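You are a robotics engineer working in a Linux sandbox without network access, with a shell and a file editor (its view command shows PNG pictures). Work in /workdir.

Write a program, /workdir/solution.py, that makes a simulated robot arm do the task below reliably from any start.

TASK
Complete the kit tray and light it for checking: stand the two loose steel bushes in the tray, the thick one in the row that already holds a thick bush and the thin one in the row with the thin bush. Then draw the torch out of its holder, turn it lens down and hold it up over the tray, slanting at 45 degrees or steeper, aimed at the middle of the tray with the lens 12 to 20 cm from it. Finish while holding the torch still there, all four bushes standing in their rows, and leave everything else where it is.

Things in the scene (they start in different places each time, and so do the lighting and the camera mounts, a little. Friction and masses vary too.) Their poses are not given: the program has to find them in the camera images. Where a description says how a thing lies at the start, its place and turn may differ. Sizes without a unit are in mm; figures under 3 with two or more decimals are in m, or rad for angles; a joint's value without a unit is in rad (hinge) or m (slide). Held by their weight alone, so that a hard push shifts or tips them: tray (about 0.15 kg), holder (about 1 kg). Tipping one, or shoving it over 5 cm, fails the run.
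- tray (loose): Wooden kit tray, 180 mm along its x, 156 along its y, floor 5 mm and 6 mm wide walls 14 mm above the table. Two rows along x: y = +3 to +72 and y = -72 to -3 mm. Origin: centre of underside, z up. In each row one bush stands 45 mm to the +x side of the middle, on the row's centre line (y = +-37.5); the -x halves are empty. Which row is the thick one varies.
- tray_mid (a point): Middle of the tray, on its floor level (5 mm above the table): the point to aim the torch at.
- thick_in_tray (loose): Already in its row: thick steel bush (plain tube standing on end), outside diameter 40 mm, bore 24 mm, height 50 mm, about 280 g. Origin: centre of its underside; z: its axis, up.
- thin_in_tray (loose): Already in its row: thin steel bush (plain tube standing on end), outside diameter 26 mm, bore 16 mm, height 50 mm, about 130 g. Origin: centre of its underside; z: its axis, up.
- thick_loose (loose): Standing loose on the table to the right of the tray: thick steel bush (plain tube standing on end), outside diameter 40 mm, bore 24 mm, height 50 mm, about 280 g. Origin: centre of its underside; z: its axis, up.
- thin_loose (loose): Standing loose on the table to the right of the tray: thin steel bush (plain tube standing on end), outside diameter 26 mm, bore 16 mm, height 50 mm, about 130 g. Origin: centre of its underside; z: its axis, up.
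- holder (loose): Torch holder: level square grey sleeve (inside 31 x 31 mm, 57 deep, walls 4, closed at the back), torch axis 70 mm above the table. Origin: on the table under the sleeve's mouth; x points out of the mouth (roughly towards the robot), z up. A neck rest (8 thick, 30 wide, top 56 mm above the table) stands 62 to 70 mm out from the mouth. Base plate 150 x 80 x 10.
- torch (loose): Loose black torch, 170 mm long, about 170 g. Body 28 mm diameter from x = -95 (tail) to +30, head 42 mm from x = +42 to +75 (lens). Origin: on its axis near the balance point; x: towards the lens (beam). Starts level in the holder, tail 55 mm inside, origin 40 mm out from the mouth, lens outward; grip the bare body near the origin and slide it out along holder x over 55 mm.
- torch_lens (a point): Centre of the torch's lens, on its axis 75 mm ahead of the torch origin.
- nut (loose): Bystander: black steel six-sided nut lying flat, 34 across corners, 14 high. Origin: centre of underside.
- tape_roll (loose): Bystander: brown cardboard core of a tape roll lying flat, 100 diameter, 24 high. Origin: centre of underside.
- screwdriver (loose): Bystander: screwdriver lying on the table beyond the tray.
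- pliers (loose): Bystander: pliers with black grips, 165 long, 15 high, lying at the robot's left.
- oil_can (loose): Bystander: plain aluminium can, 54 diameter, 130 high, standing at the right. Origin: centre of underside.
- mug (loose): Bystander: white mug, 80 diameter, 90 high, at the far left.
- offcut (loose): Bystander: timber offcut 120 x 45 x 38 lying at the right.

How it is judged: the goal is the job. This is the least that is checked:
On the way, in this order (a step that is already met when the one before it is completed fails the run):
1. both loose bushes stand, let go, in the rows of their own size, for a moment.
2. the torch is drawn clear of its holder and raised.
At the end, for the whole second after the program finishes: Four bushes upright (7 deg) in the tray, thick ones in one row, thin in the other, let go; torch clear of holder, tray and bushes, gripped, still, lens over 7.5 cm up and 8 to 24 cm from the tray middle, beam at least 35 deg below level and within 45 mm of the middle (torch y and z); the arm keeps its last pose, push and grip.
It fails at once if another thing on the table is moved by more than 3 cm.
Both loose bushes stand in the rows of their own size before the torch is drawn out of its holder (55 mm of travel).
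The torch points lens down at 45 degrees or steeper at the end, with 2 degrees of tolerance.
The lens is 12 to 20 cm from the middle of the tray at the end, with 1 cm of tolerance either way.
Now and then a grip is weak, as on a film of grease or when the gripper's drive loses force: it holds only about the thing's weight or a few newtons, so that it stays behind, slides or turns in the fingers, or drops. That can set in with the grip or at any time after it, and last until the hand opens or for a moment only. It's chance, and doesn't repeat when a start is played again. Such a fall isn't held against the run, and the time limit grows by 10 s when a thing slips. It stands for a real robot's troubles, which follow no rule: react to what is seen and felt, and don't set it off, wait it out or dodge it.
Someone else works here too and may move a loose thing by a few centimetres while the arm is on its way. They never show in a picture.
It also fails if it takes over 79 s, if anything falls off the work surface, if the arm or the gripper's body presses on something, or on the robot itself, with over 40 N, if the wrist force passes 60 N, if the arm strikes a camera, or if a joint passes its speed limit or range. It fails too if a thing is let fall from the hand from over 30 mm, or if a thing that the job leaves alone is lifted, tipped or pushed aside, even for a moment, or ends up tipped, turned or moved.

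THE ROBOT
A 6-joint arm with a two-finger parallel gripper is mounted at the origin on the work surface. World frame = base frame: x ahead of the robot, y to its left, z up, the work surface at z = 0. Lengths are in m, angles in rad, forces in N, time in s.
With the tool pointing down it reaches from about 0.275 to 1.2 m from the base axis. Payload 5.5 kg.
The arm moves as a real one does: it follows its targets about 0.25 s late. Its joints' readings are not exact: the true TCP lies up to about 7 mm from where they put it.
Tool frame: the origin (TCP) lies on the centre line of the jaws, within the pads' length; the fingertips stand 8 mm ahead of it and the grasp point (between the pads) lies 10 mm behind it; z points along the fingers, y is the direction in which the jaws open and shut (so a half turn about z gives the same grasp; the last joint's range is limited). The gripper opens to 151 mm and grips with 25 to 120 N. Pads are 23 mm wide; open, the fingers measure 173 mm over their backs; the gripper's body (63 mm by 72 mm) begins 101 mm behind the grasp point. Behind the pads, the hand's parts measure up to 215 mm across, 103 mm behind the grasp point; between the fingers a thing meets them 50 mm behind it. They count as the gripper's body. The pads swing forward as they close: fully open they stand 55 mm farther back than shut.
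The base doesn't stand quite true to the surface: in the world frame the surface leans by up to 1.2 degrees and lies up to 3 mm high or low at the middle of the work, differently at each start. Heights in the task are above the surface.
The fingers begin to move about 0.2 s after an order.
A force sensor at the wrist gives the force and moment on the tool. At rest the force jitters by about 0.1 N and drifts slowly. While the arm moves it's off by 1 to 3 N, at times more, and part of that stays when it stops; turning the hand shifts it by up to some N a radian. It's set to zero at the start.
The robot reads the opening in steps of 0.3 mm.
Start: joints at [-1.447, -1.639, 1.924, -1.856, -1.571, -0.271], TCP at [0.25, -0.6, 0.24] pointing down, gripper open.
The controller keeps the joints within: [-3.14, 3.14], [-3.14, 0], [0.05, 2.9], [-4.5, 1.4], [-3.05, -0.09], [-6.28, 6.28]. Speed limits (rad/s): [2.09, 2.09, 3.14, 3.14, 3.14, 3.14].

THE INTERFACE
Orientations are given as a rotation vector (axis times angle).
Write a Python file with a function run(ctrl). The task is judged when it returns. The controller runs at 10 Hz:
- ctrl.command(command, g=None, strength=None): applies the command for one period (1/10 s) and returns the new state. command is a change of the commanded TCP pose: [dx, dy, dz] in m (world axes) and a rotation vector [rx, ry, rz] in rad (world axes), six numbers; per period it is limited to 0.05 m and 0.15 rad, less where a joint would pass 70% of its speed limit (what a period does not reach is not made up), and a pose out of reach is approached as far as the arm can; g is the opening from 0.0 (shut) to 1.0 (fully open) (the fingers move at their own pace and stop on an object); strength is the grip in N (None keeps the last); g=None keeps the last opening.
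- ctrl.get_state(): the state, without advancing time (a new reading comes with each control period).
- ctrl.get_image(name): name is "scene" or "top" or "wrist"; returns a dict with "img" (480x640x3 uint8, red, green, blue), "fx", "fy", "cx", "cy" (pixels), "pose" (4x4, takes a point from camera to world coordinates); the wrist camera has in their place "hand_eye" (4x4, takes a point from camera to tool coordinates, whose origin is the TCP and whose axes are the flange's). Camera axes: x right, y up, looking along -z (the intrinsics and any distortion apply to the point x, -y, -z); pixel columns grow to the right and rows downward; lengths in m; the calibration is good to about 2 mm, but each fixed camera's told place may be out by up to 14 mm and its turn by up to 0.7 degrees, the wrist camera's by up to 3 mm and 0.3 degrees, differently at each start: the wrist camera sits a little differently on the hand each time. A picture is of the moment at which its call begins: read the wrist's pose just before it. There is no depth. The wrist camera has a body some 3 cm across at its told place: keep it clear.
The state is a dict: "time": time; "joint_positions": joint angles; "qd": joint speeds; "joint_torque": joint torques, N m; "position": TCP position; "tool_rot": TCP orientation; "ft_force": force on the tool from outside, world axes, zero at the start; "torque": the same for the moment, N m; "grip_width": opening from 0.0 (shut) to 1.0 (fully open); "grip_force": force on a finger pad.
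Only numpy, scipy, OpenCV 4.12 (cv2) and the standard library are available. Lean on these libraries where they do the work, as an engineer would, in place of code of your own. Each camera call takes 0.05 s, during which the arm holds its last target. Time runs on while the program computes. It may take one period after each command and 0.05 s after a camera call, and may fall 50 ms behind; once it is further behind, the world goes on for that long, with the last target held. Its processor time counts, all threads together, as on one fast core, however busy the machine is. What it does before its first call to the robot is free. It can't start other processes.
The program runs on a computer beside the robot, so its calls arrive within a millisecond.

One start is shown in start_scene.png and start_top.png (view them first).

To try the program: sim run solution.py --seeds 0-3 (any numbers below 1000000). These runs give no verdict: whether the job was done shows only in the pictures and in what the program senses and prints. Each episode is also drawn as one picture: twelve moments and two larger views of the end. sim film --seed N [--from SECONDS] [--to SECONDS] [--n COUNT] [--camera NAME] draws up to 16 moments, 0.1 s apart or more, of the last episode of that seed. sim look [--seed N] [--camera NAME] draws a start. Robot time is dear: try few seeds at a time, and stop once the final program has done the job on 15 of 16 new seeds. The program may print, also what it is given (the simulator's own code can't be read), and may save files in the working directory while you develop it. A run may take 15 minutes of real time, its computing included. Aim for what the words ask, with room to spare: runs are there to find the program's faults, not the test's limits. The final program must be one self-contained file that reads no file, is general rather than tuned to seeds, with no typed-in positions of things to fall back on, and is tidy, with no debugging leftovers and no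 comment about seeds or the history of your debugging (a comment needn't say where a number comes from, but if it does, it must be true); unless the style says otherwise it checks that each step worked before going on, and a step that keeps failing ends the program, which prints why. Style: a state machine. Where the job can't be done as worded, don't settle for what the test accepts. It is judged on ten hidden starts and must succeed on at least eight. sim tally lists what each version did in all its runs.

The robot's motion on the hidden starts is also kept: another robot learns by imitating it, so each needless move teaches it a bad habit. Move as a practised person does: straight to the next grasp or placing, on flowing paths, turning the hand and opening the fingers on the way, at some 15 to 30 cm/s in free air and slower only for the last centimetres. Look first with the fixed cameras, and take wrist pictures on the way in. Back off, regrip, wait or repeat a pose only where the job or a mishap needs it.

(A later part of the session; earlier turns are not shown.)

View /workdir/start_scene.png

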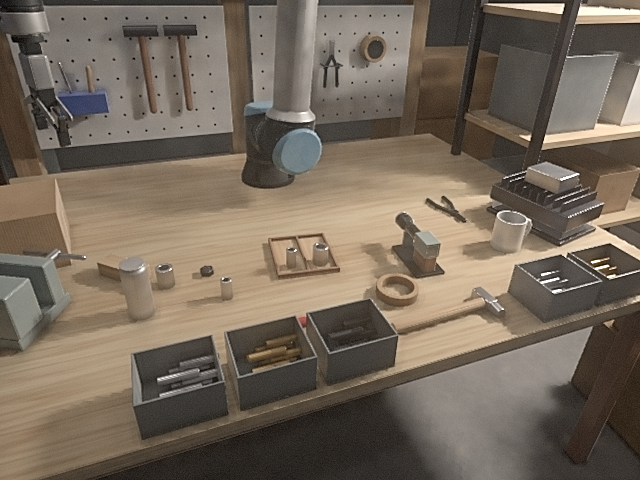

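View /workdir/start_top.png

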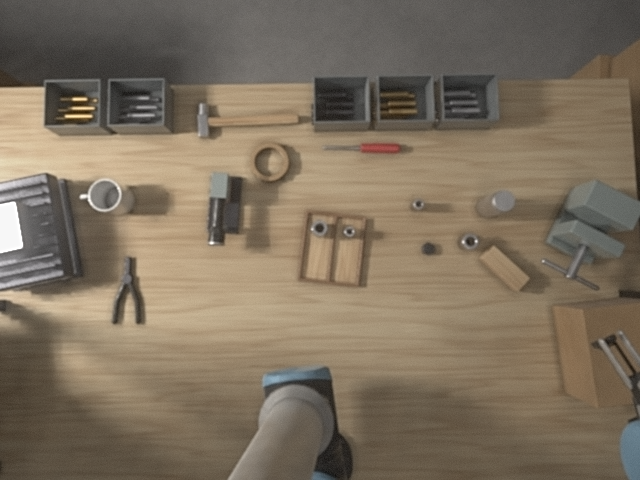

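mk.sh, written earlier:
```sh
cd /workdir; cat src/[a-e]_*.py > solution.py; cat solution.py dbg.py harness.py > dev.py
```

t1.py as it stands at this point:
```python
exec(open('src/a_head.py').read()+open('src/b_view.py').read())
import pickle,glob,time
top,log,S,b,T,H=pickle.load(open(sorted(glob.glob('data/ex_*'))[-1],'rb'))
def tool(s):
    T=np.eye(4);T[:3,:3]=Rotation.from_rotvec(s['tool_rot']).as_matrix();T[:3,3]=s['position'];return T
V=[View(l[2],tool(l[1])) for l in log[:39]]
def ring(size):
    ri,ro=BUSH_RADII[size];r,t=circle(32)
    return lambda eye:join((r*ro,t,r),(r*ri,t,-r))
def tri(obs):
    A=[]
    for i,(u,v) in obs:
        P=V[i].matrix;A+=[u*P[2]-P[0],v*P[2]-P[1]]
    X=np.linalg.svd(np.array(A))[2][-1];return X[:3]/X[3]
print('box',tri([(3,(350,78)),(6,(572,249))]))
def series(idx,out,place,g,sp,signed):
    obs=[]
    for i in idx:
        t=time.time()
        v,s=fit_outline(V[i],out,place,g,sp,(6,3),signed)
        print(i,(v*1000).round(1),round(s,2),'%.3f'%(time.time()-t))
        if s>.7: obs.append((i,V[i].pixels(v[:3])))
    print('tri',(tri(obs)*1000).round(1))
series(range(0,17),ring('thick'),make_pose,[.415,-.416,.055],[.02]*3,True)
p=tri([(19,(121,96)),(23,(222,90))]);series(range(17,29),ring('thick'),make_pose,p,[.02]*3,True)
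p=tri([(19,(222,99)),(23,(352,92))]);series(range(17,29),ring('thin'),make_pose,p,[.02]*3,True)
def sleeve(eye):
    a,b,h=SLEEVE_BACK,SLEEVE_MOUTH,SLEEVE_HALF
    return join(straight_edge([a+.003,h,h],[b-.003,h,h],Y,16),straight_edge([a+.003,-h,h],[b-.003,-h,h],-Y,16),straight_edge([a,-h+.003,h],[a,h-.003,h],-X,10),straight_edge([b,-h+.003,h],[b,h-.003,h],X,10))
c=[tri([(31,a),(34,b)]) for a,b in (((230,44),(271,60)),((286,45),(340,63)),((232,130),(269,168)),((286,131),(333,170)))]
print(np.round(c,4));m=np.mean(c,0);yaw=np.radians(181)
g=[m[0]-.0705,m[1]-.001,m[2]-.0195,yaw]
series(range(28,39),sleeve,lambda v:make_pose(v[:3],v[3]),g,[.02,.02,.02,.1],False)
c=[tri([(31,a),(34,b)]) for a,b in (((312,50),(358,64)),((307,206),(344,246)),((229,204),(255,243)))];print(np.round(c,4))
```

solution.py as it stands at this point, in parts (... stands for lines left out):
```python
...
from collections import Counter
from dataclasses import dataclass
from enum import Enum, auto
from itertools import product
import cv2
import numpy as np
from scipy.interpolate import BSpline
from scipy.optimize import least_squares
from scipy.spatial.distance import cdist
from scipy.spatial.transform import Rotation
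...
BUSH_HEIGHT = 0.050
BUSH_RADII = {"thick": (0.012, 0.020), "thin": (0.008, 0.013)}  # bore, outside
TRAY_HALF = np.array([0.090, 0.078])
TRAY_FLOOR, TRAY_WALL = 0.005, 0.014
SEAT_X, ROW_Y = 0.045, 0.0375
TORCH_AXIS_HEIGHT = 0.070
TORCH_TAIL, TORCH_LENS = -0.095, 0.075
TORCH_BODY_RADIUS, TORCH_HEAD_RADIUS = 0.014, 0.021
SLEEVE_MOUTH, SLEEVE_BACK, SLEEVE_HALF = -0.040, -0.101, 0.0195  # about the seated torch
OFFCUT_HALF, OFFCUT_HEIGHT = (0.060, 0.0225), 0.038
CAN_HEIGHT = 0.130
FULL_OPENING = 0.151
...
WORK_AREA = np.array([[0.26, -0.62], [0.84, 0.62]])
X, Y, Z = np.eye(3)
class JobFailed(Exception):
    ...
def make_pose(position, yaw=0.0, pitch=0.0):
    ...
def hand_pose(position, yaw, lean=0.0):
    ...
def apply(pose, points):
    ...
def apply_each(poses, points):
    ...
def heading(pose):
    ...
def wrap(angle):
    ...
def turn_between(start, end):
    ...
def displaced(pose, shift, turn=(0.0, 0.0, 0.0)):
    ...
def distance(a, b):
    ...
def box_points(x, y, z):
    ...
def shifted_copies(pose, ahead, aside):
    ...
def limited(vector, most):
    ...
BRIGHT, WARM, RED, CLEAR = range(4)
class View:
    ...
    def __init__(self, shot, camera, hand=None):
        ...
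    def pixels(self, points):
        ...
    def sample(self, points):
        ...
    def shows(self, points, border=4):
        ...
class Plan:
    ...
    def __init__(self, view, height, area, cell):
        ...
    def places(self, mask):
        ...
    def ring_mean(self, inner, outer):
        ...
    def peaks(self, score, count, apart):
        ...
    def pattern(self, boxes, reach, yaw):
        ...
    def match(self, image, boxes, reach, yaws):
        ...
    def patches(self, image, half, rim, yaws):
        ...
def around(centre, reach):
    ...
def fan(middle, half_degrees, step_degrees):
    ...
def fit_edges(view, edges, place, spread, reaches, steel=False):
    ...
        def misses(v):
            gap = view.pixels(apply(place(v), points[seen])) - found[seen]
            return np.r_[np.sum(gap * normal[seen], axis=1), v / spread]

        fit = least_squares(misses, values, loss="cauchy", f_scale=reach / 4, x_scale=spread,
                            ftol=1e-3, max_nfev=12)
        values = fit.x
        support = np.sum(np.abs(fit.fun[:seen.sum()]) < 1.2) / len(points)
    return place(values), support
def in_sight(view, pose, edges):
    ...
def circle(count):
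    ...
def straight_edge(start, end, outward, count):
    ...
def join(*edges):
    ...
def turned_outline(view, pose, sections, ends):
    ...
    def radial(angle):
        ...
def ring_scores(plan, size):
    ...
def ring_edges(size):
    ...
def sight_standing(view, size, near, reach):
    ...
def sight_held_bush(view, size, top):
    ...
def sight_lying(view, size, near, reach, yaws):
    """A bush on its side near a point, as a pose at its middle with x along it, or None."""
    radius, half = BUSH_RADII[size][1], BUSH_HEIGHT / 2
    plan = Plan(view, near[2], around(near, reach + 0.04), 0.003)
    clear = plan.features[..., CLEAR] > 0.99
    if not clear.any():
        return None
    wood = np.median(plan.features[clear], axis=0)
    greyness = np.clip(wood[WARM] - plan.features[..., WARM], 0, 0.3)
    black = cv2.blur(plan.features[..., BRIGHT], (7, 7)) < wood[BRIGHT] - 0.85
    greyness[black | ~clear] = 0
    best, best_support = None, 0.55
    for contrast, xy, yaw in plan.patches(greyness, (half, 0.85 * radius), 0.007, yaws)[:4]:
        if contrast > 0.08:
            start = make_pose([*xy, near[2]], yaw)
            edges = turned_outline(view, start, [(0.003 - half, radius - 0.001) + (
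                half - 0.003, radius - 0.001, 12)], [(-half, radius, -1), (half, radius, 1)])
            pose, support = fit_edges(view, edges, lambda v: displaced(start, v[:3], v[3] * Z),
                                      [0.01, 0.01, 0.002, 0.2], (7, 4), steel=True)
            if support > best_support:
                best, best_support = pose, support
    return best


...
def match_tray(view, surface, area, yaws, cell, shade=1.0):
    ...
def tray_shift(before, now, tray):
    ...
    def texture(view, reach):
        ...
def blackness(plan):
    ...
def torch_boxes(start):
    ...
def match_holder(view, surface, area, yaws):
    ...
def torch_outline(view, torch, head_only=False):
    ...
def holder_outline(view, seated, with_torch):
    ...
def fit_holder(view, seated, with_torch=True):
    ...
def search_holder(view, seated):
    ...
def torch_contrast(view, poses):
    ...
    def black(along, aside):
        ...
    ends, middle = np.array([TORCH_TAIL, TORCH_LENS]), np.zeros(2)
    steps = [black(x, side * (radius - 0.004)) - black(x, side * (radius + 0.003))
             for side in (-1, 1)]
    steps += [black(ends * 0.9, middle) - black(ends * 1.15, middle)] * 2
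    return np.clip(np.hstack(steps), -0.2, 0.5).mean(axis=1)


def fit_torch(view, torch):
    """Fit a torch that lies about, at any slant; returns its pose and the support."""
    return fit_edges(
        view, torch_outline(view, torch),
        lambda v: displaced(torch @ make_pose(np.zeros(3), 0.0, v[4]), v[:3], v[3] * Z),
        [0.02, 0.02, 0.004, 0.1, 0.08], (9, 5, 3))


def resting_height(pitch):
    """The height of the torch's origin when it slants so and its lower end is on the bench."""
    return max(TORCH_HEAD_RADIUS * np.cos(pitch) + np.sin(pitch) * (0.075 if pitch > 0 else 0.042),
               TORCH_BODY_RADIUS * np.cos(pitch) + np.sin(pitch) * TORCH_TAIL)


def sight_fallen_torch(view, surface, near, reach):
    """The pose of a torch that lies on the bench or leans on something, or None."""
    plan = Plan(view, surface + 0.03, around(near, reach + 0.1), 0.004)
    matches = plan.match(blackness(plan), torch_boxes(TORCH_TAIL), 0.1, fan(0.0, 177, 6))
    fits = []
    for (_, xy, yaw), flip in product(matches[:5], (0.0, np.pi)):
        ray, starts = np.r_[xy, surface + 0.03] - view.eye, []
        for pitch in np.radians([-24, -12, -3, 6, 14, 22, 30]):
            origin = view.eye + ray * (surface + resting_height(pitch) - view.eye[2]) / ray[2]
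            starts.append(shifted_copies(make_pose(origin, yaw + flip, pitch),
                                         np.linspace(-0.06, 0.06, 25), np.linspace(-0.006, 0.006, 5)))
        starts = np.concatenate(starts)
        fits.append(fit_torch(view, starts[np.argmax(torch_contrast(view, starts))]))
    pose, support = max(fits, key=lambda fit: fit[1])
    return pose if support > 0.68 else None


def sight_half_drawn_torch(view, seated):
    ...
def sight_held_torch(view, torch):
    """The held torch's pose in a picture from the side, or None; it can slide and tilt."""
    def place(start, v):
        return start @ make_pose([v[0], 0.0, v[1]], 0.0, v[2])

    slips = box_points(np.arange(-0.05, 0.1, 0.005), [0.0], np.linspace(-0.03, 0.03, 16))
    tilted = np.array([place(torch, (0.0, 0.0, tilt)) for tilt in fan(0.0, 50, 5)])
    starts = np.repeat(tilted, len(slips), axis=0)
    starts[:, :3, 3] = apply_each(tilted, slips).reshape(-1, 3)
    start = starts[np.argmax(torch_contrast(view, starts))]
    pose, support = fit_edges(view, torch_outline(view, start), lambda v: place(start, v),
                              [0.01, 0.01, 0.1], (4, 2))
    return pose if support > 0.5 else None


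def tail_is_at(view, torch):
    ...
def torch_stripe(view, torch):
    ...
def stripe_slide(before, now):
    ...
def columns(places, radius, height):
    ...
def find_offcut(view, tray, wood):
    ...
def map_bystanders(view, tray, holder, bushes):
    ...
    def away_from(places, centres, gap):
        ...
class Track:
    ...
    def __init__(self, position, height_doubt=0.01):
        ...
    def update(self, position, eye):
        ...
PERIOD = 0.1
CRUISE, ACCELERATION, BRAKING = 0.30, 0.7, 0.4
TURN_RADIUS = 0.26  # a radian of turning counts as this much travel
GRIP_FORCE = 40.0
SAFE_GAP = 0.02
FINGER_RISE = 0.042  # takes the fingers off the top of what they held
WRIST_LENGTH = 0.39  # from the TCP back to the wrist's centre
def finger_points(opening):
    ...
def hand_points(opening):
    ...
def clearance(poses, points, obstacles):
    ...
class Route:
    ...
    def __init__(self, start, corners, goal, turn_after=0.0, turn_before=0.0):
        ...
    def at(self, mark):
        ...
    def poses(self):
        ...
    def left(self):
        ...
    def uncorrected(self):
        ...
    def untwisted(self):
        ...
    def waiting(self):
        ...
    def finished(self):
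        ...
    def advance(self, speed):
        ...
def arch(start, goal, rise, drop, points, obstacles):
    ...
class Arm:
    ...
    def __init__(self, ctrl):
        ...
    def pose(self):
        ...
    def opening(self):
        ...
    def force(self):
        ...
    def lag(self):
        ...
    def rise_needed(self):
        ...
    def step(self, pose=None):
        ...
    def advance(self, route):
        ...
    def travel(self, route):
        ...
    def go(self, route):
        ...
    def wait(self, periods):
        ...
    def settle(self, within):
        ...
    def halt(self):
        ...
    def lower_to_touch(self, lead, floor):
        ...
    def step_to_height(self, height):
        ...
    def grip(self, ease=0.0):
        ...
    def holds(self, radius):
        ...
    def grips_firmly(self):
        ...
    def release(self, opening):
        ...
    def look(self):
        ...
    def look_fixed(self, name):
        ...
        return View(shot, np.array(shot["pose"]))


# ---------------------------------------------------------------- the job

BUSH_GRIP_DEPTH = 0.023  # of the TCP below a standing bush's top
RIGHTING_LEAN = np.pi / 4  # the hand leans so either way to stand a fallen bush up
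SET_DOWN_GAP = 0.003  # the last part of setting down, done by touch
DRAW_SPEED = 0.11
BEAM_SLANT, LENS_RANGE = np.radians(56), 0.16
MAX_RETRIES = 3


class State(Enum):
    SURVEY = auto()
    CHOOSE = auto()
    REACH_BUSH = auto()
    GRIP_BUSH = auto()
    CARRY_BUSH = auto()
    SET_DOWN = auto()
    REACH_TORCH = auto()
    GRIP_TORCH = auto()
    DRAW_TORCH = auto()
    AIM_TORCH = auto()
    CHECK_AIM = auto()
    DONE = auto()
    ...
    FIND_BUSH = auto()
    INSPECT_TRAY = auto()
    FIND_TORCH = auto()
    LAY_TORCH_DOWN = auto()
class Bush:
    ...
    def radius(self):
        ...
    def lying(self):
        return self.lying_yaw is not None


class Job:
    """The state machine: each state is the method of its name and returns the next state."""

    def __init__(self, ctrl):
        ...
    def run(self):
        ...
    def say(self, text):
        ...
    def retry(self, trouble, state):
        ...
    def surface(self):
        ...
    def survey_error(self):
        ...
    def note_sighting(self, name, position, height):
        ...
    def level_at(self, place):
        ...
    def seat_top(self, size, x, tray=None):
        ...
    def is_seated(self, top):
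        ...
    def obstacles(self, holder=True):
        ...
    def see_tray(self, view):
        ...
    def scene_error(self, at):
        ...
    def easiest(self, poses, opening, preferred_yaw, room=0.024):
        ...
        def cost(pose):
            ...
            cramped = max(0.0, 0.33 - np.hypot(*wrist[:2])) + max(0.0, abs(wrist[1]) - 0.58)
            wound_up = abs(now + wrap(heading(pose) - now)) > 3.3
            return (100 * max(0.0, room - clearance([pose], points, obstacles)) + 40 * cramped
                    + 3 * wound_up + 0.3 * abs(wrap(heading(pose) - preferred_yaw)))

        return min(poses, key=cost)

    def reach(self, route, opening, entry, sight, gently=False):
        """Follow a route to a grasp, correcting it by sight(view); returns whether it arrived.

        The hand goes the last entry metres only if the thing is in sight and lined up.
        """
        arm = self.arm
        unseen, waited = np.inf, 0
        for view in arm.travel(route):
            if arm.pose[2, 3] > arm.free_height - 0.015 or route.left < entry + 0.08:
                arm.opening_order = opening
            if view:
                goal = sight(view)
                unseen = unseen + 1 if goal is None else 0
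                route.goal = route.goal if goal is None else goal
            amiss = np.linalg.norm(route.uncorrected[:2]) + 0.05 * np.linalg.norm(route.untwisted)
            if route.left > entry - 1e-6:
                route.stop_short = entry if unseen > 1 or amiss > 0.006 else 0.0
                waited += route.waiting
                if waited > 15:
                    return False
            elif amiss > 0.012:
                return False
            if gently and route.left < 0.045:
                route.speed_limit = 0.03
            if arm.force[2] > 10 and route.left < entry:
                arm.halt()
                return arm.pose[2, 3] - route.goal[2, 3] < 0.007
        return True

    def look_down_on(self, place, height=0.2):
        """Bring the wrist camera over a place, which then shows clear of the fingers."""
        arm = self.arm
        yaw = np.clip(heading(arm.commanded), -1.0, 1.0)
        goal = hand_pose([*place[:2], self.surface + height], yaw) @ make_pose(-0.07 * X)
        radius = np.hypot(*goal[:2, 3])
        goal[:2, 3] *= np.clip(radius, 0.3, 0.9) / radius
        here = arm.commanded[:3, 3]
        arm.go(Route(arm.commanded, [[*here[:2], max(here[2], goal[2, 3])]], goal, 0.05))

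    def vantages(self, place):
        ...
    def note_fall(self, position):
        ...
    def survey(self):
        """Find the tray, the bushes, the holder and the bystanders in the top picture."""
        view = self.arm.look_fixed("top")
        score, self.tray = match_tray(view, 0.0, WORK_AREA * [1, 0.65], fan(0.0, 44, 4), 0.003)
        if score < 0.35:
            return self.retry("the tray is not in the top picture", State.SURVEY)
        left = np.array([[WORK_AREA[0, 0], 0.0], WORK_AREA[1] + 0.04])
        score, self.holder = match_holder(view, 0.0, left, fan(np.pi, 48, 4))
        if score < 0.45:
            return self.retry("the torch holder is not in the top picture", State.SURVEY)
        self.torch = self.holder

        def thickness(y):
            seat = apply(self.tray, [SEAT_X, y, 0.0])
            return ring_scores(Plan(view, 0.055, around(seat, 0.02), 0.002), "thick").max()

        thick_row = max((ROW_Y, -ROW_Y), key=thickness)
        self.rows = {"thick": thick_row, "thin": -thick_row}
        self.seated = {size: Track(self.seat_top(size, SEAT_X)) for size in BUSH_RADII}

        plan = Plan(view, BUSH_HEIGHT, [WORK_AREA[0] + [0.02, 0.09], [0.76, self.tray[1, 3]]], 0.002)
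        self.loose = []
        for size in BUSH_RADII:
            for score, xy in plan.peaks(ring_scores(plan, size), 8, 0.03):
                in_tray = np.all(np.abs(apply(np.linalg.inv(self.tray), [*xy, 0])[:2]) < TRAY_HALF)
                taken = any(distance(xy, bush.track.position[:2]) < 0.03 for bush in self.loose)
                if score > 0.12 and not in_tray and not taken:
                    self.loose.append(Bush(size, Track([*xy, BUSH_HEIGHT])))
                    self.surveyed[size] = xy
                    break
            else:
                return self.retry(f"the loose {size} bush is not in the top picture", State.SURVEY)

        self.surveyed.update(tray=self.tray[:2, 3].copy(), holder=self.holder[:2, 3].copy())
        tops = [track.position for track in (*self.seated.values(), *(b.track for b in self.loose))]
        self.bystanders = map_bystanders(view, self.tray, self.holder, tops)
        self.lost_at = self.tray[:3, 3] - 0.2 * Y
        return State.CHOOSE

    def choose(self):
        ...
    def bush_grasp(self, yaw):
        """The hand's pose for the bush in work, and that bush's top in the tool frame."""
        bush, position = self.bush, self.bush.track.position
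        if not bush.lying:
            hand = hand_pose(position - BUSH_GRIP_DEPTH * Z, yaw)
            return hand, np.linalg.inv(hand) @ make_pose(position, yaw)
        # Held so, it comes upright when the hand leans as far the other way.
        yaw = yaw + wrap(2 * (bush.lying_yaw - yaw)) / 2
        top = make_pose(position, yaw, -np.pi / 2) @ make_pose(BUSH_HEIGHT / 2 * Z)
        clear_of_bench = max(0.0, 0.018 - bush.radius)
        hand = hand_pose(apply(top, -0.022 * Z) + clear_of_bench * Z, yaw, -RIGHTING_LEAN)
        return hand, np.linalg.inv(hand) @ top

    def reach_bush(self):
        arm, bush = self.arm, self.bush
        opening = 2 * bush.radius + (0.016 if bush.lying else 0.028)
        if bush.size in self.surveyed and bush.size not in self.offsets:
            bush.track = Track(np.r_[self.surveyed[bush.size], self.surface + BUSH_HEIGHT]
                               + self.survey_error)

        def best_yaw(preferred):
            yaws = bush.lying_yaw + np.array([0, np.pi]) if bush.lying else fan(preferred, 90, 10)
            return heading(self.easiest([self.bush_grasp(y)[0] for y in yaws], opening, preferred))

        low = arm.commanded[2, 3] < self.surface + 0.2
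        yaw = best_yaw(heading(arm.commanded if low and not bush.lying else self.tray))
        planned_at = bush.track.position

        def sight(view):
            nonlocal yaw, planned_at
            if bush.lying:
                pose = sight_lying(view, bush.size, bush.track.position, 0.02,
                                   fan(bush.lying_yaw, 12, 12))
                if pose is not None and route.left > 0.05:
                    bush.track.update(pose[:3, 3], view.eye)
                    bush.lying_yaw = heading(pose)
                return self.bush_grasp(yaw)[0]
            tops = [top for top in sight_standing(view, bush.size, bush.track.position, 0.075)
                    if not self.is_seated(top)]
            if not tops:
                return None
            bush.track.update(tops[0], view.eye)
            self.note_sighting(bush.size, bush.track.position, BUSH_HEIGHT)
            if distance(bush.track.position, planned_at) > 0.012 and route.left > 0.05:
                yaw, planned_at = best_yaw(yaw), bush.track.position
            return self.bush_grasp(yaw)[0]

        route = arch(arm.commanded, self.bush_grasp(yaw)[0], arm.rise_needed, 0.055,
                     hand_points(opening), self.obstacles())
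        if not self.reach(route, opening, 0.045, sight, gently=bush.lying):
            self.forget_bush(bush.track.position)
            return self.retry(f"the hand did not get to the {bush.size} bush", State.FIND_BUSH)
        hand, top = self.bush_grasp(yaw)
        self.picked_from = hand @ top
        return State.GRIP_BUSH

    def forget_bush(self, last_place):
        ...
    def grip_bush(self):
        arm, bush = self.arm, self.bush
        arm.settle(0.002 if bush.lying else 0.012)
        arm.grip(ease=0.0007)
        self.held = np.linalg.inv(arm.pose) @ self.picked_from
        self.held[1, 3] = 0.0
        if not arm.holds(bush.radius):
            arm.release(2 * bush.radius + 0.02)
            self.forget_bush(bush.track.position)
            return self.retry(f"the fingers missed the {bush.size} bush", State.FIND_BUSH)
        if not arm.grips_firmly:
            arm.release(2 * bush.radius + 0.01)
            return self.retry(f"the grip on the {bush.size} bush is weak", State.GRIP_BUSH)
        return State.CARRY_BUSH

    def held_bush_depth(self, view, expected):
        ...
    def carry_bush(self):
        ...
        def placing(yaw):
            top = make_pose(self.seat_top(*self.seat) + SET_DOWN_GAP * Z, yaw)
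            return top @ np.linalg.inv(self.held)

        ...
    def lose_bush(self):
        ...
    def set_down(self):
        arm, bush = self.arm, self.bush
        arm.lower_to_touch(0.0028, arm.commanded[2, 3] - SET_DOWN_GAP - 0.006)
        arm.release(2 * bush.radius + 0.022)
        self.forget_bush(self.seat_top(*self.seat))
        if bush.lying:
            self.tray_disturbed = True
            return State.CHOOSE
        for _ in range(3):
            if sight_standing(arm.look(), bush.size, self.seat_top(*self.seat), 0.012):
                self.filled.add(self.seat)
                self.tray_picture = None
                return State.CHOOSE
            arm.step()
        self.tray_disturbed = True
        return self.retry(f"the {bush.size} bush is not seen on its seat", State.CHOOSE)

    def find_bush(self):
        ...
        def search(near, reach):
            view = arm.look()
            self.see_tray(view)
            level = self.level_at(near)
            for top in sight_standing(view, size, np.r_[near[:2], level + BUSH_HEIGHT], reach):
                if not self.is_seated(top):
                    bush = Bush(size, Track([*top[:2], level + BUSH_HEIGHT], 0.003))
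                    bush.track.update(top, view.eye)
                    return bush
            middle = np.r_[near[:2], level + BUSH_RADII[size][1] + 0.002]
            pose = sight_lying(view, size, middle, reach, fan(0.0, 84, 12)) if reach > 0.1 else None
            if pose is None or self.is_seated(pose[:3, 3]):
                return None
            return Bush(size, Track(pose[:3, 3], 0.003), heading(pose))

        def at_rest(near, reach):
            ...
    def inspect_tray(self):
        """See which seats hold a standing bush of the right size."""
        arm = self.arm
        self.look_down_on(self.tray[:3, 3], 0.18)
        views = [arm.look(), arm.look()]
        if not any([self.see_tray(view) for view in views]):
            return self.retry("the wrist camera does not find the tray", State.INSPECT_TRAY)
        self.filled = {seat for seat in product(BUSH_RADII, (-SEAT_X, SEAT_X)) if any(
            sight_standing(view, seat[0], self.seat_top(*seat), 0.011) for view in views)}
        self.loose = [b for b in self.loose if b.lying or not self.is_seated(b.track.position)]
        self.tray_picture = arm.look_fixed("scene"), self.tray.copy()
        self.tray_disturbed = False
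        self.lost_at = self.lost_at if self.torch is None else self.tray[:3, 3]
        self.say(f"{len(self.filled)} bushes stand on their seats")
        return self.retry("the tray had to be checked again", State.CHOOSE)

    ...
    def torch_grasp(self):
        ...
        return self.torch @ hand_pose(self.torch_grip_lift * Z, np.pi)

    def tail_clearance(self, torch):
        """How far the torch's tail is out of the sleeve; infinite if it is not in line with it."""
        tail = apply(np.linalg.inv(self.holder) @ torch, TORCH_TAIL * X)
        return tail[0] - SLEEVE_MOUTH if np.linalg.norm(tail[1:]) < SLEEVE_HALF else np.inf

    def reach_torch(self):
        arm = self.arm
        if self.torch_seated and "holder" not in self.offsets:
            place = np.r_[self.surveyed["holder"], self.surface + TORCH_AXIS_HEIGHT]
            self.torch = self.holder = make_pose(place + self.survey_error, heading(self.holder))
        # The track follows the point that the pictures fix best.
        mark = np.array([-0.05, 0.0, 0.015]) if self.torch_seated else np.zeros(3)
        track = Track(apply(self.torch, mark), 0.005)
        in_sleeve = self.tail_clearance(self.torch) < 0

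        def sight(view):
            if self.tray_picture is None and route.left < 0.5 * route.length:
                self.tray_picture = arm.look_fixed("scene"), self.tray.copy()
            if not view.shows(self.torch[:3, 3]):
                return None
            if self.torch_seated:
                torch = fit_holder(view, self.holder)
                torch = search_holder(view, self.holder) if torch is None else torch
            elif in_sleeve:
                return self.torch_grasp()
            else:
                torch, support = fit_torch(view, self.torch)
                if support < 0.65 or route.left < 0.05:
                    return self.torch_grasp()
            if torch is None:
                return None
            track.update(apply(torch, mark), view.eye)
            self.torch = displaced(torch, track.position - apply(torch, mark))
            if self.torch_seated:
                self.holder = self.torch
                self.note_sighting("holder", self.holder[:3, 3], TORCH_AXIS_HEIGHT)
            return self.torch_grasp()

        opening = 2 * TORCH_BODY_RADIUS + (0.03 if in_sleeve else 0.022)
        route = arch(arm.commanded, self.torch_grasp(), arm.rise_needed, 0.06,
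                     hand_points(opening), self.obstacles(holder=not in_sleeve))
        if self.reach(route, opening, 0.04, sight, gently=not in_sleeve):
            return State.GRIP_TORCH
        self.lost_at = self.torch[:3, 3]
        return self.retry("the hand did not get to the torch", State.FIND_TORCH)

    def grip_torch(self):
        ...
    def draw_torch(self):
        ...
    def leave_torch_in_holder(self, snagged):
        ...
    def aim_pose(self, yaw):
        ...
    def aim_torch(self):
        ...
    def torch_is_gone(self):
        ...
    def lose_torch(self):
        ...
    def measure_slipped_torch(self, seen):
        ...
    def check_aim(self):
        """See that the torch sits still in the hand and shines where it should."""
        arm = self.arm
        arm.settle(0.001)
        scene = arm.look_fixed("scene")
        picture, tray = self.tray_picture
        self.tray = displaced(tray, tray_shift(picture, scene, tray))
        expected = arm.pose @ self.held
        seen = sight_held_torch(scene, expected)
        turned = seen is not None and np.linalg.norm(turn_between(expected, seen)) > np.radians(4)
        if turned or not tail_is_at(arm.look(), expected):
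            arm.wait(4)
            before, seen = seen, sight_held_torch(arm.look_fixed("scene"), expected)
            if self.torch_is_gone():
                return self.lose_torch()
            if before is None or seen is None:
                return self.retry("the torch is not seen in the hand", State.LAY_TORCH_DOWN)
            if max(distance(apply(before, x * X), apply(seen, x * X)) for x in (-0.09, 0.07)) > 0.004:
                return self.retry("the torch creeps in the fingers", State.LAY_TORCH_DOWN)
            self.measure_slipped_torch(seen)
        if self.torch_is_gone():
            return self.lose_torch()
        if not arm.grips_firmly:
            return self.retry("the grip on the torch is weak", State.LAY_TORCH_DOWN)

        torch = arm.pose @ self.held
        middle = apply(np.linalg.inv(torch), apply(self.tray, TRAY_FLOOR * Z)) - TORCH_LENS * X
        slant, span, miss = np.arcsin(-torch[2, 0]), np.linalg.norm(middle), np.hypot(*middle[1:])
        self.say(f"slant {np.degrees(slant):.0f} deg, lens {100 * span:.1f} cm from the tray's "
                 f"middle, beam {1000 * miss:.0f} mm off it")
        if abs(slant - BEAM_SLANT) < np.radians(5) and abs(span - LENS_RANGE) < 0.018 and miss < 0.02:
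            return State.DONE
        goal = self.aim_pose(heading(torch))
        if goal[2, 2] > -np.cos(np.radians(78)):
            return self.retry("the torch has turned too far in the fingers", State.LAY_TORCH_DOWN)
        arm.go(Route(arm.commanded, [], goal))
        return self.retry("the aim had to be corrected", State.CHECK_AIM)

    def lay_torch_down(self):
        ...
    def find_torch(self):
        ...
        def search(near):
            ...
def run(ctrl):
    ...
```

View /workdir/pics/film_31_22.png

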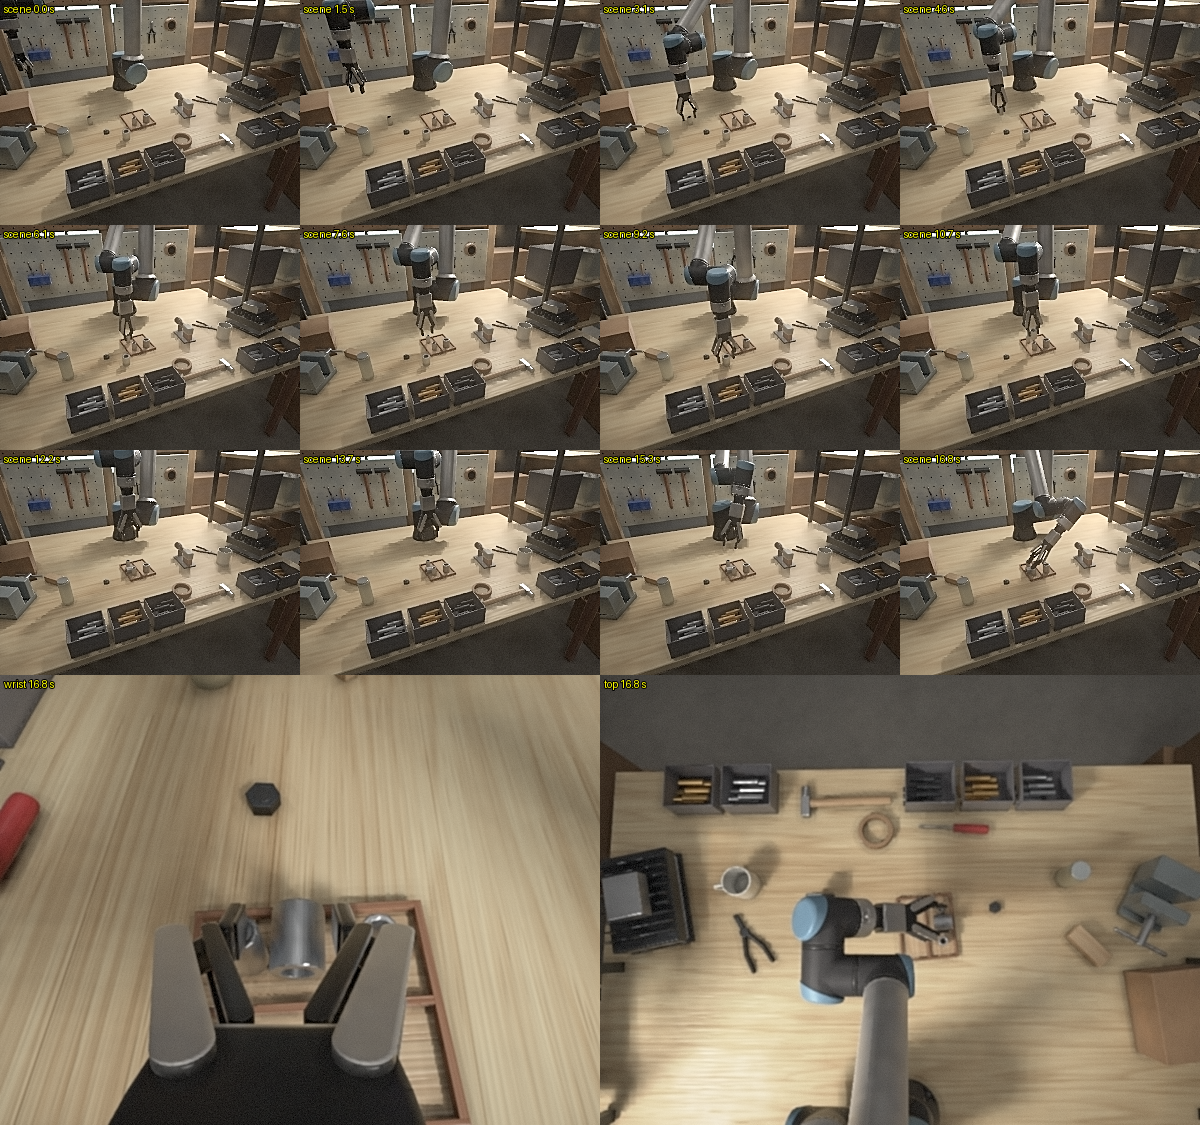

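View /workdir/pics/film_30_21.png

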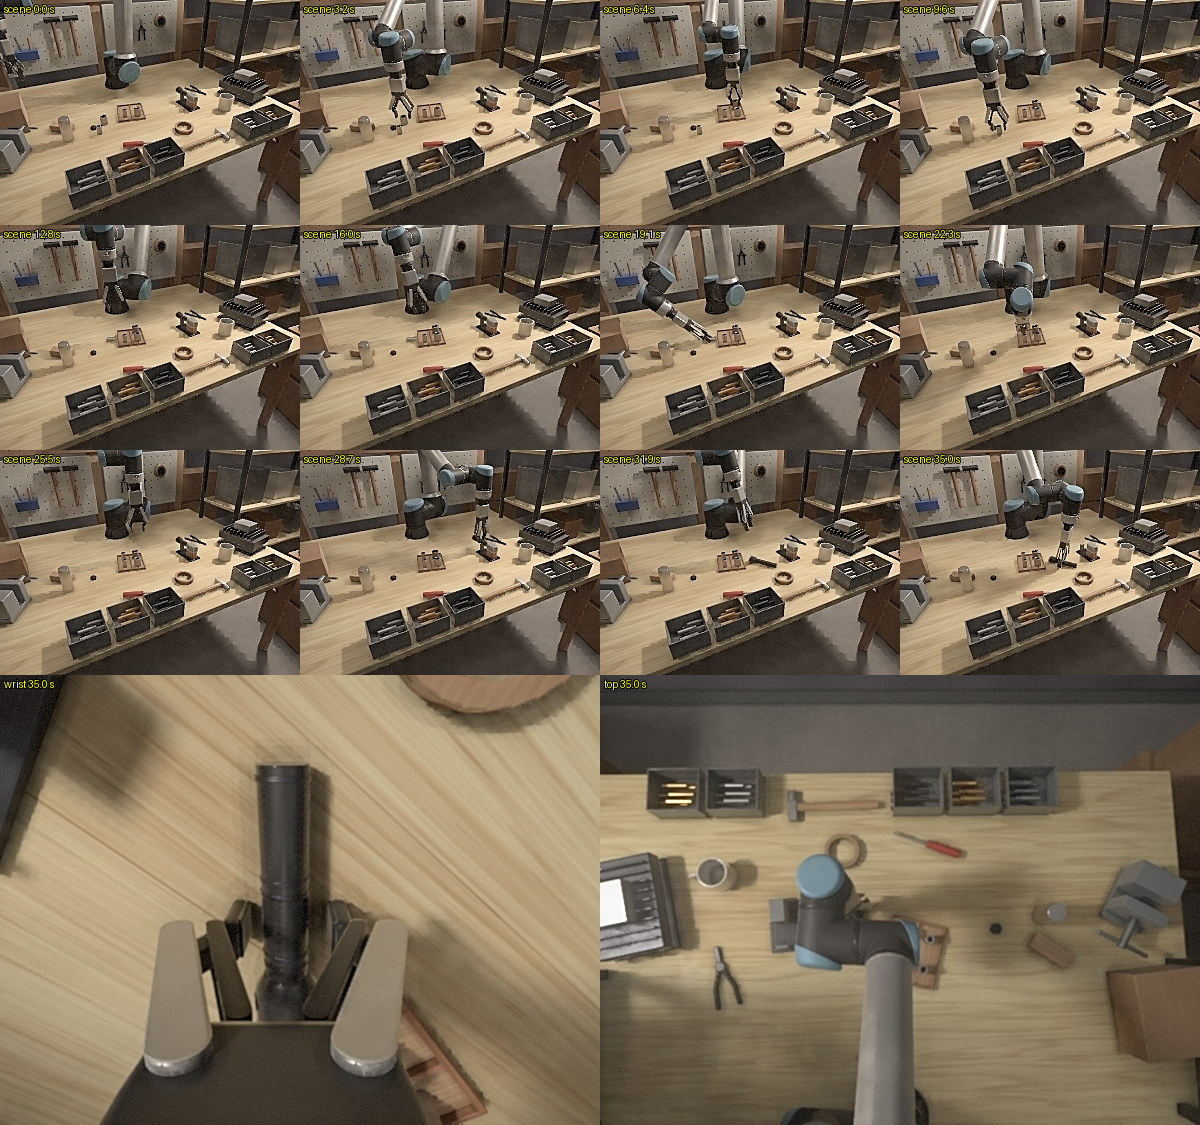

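```bash
cd /workdir; python3 - <<'E'
s=open('src/b_view.py').read()
s=s.replace('''            return np.r_[np.sum(gap * normal[seen], axis=1), v / spread]

        fit = least_squares(misses, values, loss="cauchy", f_scale=reach / 4, x_scale=spread,
                            ftol=1e-3, max_nfev=12)
        values = fit.x
        support = np.sum(np.abs(fit.fun[:seen.sum()]) < 1.2) / len(points)
''','''            return np.sum(gap * normal[seen], axis=1)

        def residuals(v):
            """Stray edges count for little (Cauchy's loss); the expected values count in full."""
            miss = misses(v) / (reach / 4)
            return np.r_[np.sign(miss) * np.sqrt(np.log1p(miss ** 2)) * reach / 4, v / spread]

        values = least_squares(residuals, values, x_scale=spread, ftol=1e-3, max_nfev=12).x
        support = np.sum(np.abs(misses(values)) < 1.2) / len(points)
''')
open('src/b_view.py','w').write(s)
s=open('src/c_things.py').read()
s=s.replace("[0.01, 0.01, 0.002, 0.2]","[0.01, 0.01, 0.001, 0.2]")
a=s.index("def fit_torch("); b=s.index("def sight_fallen_torch(")
s=s[:a]+'''def resting_height(pitch):
    """The height of the torch's origin when it slants so and its lower end is on the bench."""
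    return max(TORCH_HEAD_RADIUS * np.cos(pitch) + np.sin(pitch) * (0.075 if pitch > 0 else 0.042),
               TORCH_BODY_RADIUS * np.cos(pitch) + np.sin(pitch) * TORCH_TAIL)


def fit_fallen_torch(view, torch, level):
    """Fit a torch that rests on the bench, or nearly; returns its pose and the support."""
    def place(v):
        pitch = slant(torch) + v[4]
        height = level + resting_height(pitch) + abs(v[2])
        return make_pose([*(torch[:2, 3] + v[:2]), height], heading(torch) + v[3], pitch)

    return fit_edges(view, torch_outline(view, torch), place,
                     [0.02, 0.02, 0.002, 0.1, 0.05], (9, 5, 3))


'''+s[b:]
s=s.replace("        fits.append(fit_torch(view, starts[np.argmax(torch_contrast(view, starts))]))","        start = starts[np.argmax(torch_contrast(view, starts))]\n        fits.append(fit_fallen_torch(view, start, surface))")
open('src/c_things.py','w').write(s)
s=open('src/a_head.py').read()
s=s.replace("def wrap(",'''def slant(pose):
    """How far the pose's x axis dips below level."""
    return np.arcsin(np.clip(-pose[2, 0], -1.0, 1.0))


def wrap(''')
open('src/a_head.py','w').write(s)

s=open('src/e_job.py').read()
a=s.index("    def reach(self"); b=s.index("    def look_down_on(")
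s=s[:a]+'''    def reach(self, grasp, opening, obstacles, sight, by_touch):
        """Go to a grasp, correcting it by sight(view, left); returns whether the hand got there.

        The fingers go down around the thing only if it is in sight and lined up. For a thing
        that has fallen, and may lie on or against anything, they go that last part by touch.
        """
        arm, points = self.arm, hand_points(opening)
        hover = 0.0
        if by_touch:
            hover = 0.025 if clearance([grasp], points, obstacles) > 0.008 else 0.055
        entry = max(ENTRY - hover, 0.005)
        route = arch(arm.commanded, displaced(grasp, hover * Z), arm.rise_needed,
                     entry + 0.015, points, obstacles)
        unseen, waited = np.inf, 0
        for view in arm.travel(route):
            if arm.pose[2, 3] > arm.free_height - 0.015 or route.left < entry + 0.08:
                arm.opening_order = opening
            if view:
                grasp = sight(view, route.left + hover)
                unseen = unseen + 1 if grasp is None else 0
                route.goal = route.goal if grasp is None else displaced(grasp, hover * Z)
            amiss = np.linalg.norm(route.uncorrected[:2]) + 0.05 * np.linalg.norm(route.untwisted)
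            if route.left > entry - 1e-6:
                route.stop_short = entry if unseen > 1 or amiss > 0.006 else 0.0
                waited += route.waiting
            if waited > 15 or (route.left < entry - 1e-6 and amiss > 0.012) or arm.force[2] > 12:
                arm.halt()
                return False
        if by_touch:
            height = route.goal[2, 3] - hover
            if arm.lower_to_touch(0.0035, height):
                arm.step_to_height(arm.pose[2, 3] + 0.001)
                return arm.pose[2, 3] < height + 0.0065
        return True

'''+s[b:]
s=s.replace("SET_DOWN_GAP =","ENTRY = 0.042  # this far above a grasp the fingertips are still clear of the thing\nSET_DOWN_GAP =")
s=s.replace('''        clear_of_bench = max(0.0, 0.018 - bush.radius)
        hand = hand_pose(apply(top, -0.022 * Z) + clear_of_bench * Z, yaw, -RIGHTING_LEAN)
''','''        hand = hand_pose(apply(top, -0.022 * Z) + 0.004 * Z, yaw, -RIGHTING_LEAN)
''')
s=s.replace("        def sight(view):\n            nonlocal","        def sight(view, left):\n            nonlocal").replace("if pose is not None and route.left > 0.05:","if pose is not None and left > 0.05:").replace("> 0.012 and route.left > 0.05:","> 0.012 and left > 0.05:")
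s=s.replace('''        route = arch(arm.commanded, self.bush_grasp(yaw)[0], arm.rise_needed, 0.055,
                     hand_points(opening), self.obstacles())
        if not self.reach(route, opening, 0.045, sight, gently=bush.lying):
''','''        if not self.reach(self.bush_grasp(yaw)[0], opening, self.obstacles(), sight, bush.lying):
''')
s=s.replace('''        def sight(view):
            if self.tray_picture is None and route.left < 0.5 * route.length:
''','''        def sight(view, left):
            if self.tray_picture is None and left < 0.15:
''')
s=s.replace('''                torch, support = fit_torch(view, self.torch)
                if support < 0.65 or route.left < 0.05:
                    return self.torch_grasp()
''','''                torch, support = fit_fallen_torch(view, self.torch, self.level_at(track.position))
                if support > 0.65 and left > 0.05:
                    self.torch = torch
                return self.torch_grasp()
''').replace('''            if self.torch_seated:
                self.holder = self.torch
                self.note_sighting("holder", self.holder[:3, 3], TORCH_AXIS_HEIGHT)
            return self.torch_grasp()
''','''            self.note_sighting("holder", self.holder[:3, 3], TORCH_AXIS_HEIGHT)
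            return self.torch_grasp()
''').replace("            self.torch = displaced(torch, track.position - apply(torch, mark))","            self.torch = self.holder = displaced(torch, track.position - apply(torch, mark))").replace("np.array([-0.05, 0.0, 0.015]) if self.torch_seated else np.zeros(3)","np.array([-0.05, 0.0, 0.015])")
s=s.replace('''        route = arch(arm.commanded, self.torch_grasp(), arm.rise_needed, 0.06,
                     hand_points(opening), self.obstacles(holder=not in_sleeve))
        if self.reach(route, opening, 0.04, sight, gently=not in_sleeve):
''','''        obstacles = self.obstacles(holder=not in_sleeve)
        if self.reach(self.torch_grasp(), opening, obstacles, sight, by_touch=not in_sleeve):
''').replace('''    def reach_torch(self):
        arm = self.arm
''','''    def reach_torch(self):
''')
s=s.replace("        slant, span, miss = np.arcsin(-torch[2, 0]), np","        dip, span, miss = slant(torch), np").replace("np.degrees(slant)","np.degrees(dip)").replace("abs(slant - BEAM","abs(dip - BEAM")
s=s.replace('''            return Bush(size, Track(pose[:3, 3], 0.003), heading(pose))''','''            in_tray = np.all(np.abs(apply(np.linalg.inv(self.tray), pose[:3, 3])[:2]) < TRAY_HALF)
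            height = self.level_at(pose[:3, 3]) + BUSH_RADII[size][1] + TRAY_FLOOR * in_tray
            return Bush(size, Track([*pose[:2, 3], height], 0.001), heading(pose))''')
s=s.replace("        arm.settle(0.002 if bush.lying else 0.012)\n        arm.grip(ease=0.0007)","        arm.settle(0.012)\n        arm.grip(ease=0.0002 if bush.lying else 0.0007)")
s=s.replace('''            top = make_pose(self.seat_top(*self.seat) + SET_DOWN_GAP * Z, yaw)
''','''            top = make_pose(self.seat_top(*self.seat) + self.set_down_gap * Z, yaw)
''').replace("arm.commanded[2, 3] - SET_DOWN_GAP - 0.006)","self.set_down_floor())")
s=s.replace("self.set_down_floor())","floor)").replace('''        arm, bush = self.arm, self.bush
        arm.lower_to_touch(0.0028''','''        arm, bush = self.arm, self.bush
        floor = arm.commanded[2, 3] - bush.set_down_gap - 0.007
        arm.lower_to_touch(0.0028''').replace("self.set_down_gap * Z","bush.set_down_gap * Z")
s=s.replace('''        return self.lying_yaw is not None
''','''        return self.lying_yaw is not None

    @property
    def set_down_gap(self):
        """The last part of setting it down, which goes by touch."""
        return 0.012 if self.lying else 0.003
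''').replace("SET_DOWN_GAP = 0.003  # the last part of setting down, done by touch\n","")
s=s.replace('''        return self.retry("the tray had to be checked again", State.CHOOSE)''','''        return State.CHOOSE''')
open('src/e_job.py','w').write(s)
s=open('dbg.py').read().replace("SET_DOWN_GAP","self.bush.set_down_gap")
open('dbg.py','w').write(s)
E
sh mk.sh; cat > t.sh <<'E'
t(){ (cat solution.py dbg.py; echo "FAULTS=$2"; cat inj.py $3 harness.py) > inj_$1.py; sim run inj_$1.py --seeds $1 | grep -v "GRIP_\|SURVEY\|printed\|^1 run"; }
E
. ./t.sh; t 20 '[("CARRY_BUSH","thin",0.35),("AIM_TORCH",None,0.0)]'; t 21 '[("AIM_TORCH",None,0.5)]';t 22 '[("CARRY_BUSH","thick",0.3),("AIM_TORCH",None,0.85)]'
```

```text
seed 20: ran (33.31 s, 0.56 s of it while the program computed)
  peaks (forces smoothed over 0.04 s; joint_speed as a share of its limit): {'wrist_N': 17.34, 'joint_speed': 0.45}; upsets: ['thick_loose was moved 26 mm at 1.9 s']
      0.0 s  REACH_BUSH
      3.6 s  CARRY_BUSH
          INJECT CARRY_BUSH thin 0.35
      5.4 s  the thin bush slipped out of the fingers
      5.4 s  FIND_BUSH
      7.5 s  INSPECT_TRAY
      9.0 s  2 bushes stand on their seats
          lying [ 0.424 -0.208  0.018] 103
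      9.0 s  REACH_BUSH
     15.1 s  CARRY_BUSH
     18.4 s  SET_DOWN
          contact -0.1 mm from estimate, F 5.3; tray z 3.7; yaw 0
          lying [ 0.424 -0.208  0.018] 103
     20.6 s  INSPECT_TRAY
     22.4 s  3 bushes stand on their seats
     22.4 s  REACH_BUSH
     25.5 s  CARRY_BUSH
     28.4 s  SET_DOWN
          contact -2.2 mm from estimate, F 8.4; tray z 4.3; yaw 0
     29.7 s  REACH_TORCH
    Traceback (most recent call last):
      File "/workdir/inj_20.py", line 1800, in run
        try: _run(L)
             ~~~~^^^
      File "/workdir/inj_20.py", line 1745, in run
        job.run()
        ~~~~~~~^^
      File "/workdir/inj_20.py", line 1042, in run
        state = getattr(self, state.name.lower())()
      File "/workdir/inj_20.py", line 1535, in reach_torch
        if self.reach(self.torch_grasp(), opening, obstacles, sight, by_touch=not in_sleeve):
           ~~~~~~~~~~^^^^^^^^^^^^^^^^^^^^^^^^^^^^^^^^^^^^^^^^^^^^^^^^^^^^^^^^^^^^^^^^^^^^^^^
      File "/workdir/inj_20.py", line 1172, in reach
        grasp = sight(view, route.left + hover)
      File "/workdir/inj_20.py", line 1513, in sight
        self.tray_picture = arm.look_fixed("scene"), self.tray.copy()
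                            ^^^
    NameError: name 'arm' is not defined. Did you mean: 'self.arm'?
    
    log data/run_1799215589_293
seed 20 drawn, picture: /workdir/pics/film_32_20.png
seed 21: ran (16.37 s, 0.17 s of it while the program computed)
  peaks (forces smoothed over 0.04 s; joint_speed as a share of its limit): {'wrist_N': 19.85, 'joint_speed': 0.3}
      0.0 s  REACH_BUSH
      3.7 s  CARRY_BUSH
      5.9 s  SET_DOWN
          contact 3.4 mm from estimate, F 8.0; tray z 5.6; yaw -31
      6.6 s  REACH_BUSH
      9.4 s  CARRY_BUSH
     11.6 s  SET_DOWN
          contact -0.7 mm from estimate, F 14.1; tray z 6.1; yaw -14
     12.9 s  REACH_TORCH
    Traceback (most recent call last):
      File "/workdir/inj_21.py", line 1800, in run
        try: _run(L)
             ~~~~^^^
      File "/workdir/inj_21.py", line 1745, in run
        job.run()
        ~~~~~~~^^
      File "/workdir/inj_21.py", line 1042, in run
        state = getattr(self, state.name.lower())()
      File "/workdir/inj_21.py", line 1535, in reach_torch
        if self.reach(self.torch_grasp(), opening, obstacles, sight, by_touch=not in_sleeve):
           ~~~~~~~~~~^^^^^^^^^^^^^^^^^^^^^^^^^^^^^^^^^^^^^^^^^^^^^^^^^^^^^^^^^^^^^^^^^^^^^^^
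      File "/workdir/inj_21.py", line 1172, in reach
        grasp = sight(view, route.left + hover)
      File "/workdir/inj_21.py", line 1513, in sight
        self.tray_picture = arm.look_fixed("scene"), self.tray.copy()
                            ^^^
    NameError: name 'arm' is not defined. Did you mean: 'self.arm'?
    
    log data/run_1799215624_235
seed 21 drawn, picture: /workdir/pics/film_33_21.png
seed 22: ran (78.75 s, 2.6 s of it while the program computed)
  peaks (forces smoothed over 0.04 s; joint_speed as a share of its limit): {'wrist_N': 42.42, 'joint_speed': 0.44}
      0.0 s  REACH_BUSH
      3.7 s  CARRY_BUSH
      5.6 s  SET_DOWN
          contact -1.9 mm from estimate, F 13.4; tray z 1.6; yaw 4
      7.0 s  REACH_BUSH
      9.4 s  CARRY_BUSH
          INJECT CARRY_BUSH thick 0.3
     10.8 s  the thick bush slipped out of the fingers
     10.8 s  FIND_BUSH
     12.7 s  INSPECT_TRAY
     14.0 s  2 bushes stand on their seats
          lying [ 0.579 -0.09   0.026] -84
     14.0 s  REACH_BUSH
     20.2 s  CARRY_BUSH
     23.5 s  SET_DOWN
          contact 26.6 mm from estimate, F 25.4; tray z 1.2; yaw 6
          lying [ 0.578 -0.09   0.026] -84
     23.9 s  INSPECT_TRAY
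     25.6 s  2 bushes stand on their seats
          lying [ 0.578 -0.09   0.026] -84
     25.6 s  FIND_BUSH
          lying [ 0.578 -0.09   0.026] -84
     30.3 s  INSPECT_TRAY
     31.8 s  2 bushes stand on their seats
          lying [ 0.45  -0.032  0.026] -30
     31.8 s  REACH_BUSH
     41.6 s  CARRY_BUSH
     45.6 s  SET_DOWN
          contact 4.1 mm from estimate, F 7.0; tray z 1.3; yaw 5
          lying [ 0.45  -0.032  0.026] -30
     47.3 s  INSPECT_TRAY
     49.1 s  3 bushes stand on their seats
          lying [ 0.45  -0.032  0.026] -30
     49.1 s  FIND_BUSH
          lying [ 0.45  -0.032  0.026] -30
     50.2 s  INSPECT_TRAY
     51.1 s  3 bushes stand on their seats
          lying [ 0.496 -0.04   0.019] 77
     51.1 s  REACH_BUSH
     55.7 s  the hand did not get to the thin bush
     55.7 s  FIND_BUSH
          lying [ 0.496 -0.04   0.019] 77
     58.1 s  INSPECT_TRAY
     59.2 s  3 bushes stand on their seats
          lying [ 0.496 -0.04   0.019] 77
     59.2 s  REACH_BUSH
     62.8 s  the hand did not get to the thin bush
     62.8 s  FIND_BUSH
          lying [ 0.496 -0.04   0.02 ] 76
     65.2 s  INSPECT_TRAY
     66.3 s  3 bushes stand on their seats
          lying [ 0.496 -0.04   0.019] 76
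     66.3 s  REACH_BUSH
     69.9 s  the hand did not get to the thin bush
     69.9 s  FIND_BUSH
          lying [ 0.496 -0.039  0.019] 77
     72.3 s  INSPECT_TRAY
     73.4 s  3 bushes stand on their seats
          lying [ 0.496 -0.039  0.019] 75
     73.4 s  REACH_BUSH
     77.0 s  STOPPED: the hand did not get to the thin bush, 4 times
    log data/run_1799215747_625
seed 22 drawn, picture: /workdir/pics/film_34_22.png
```

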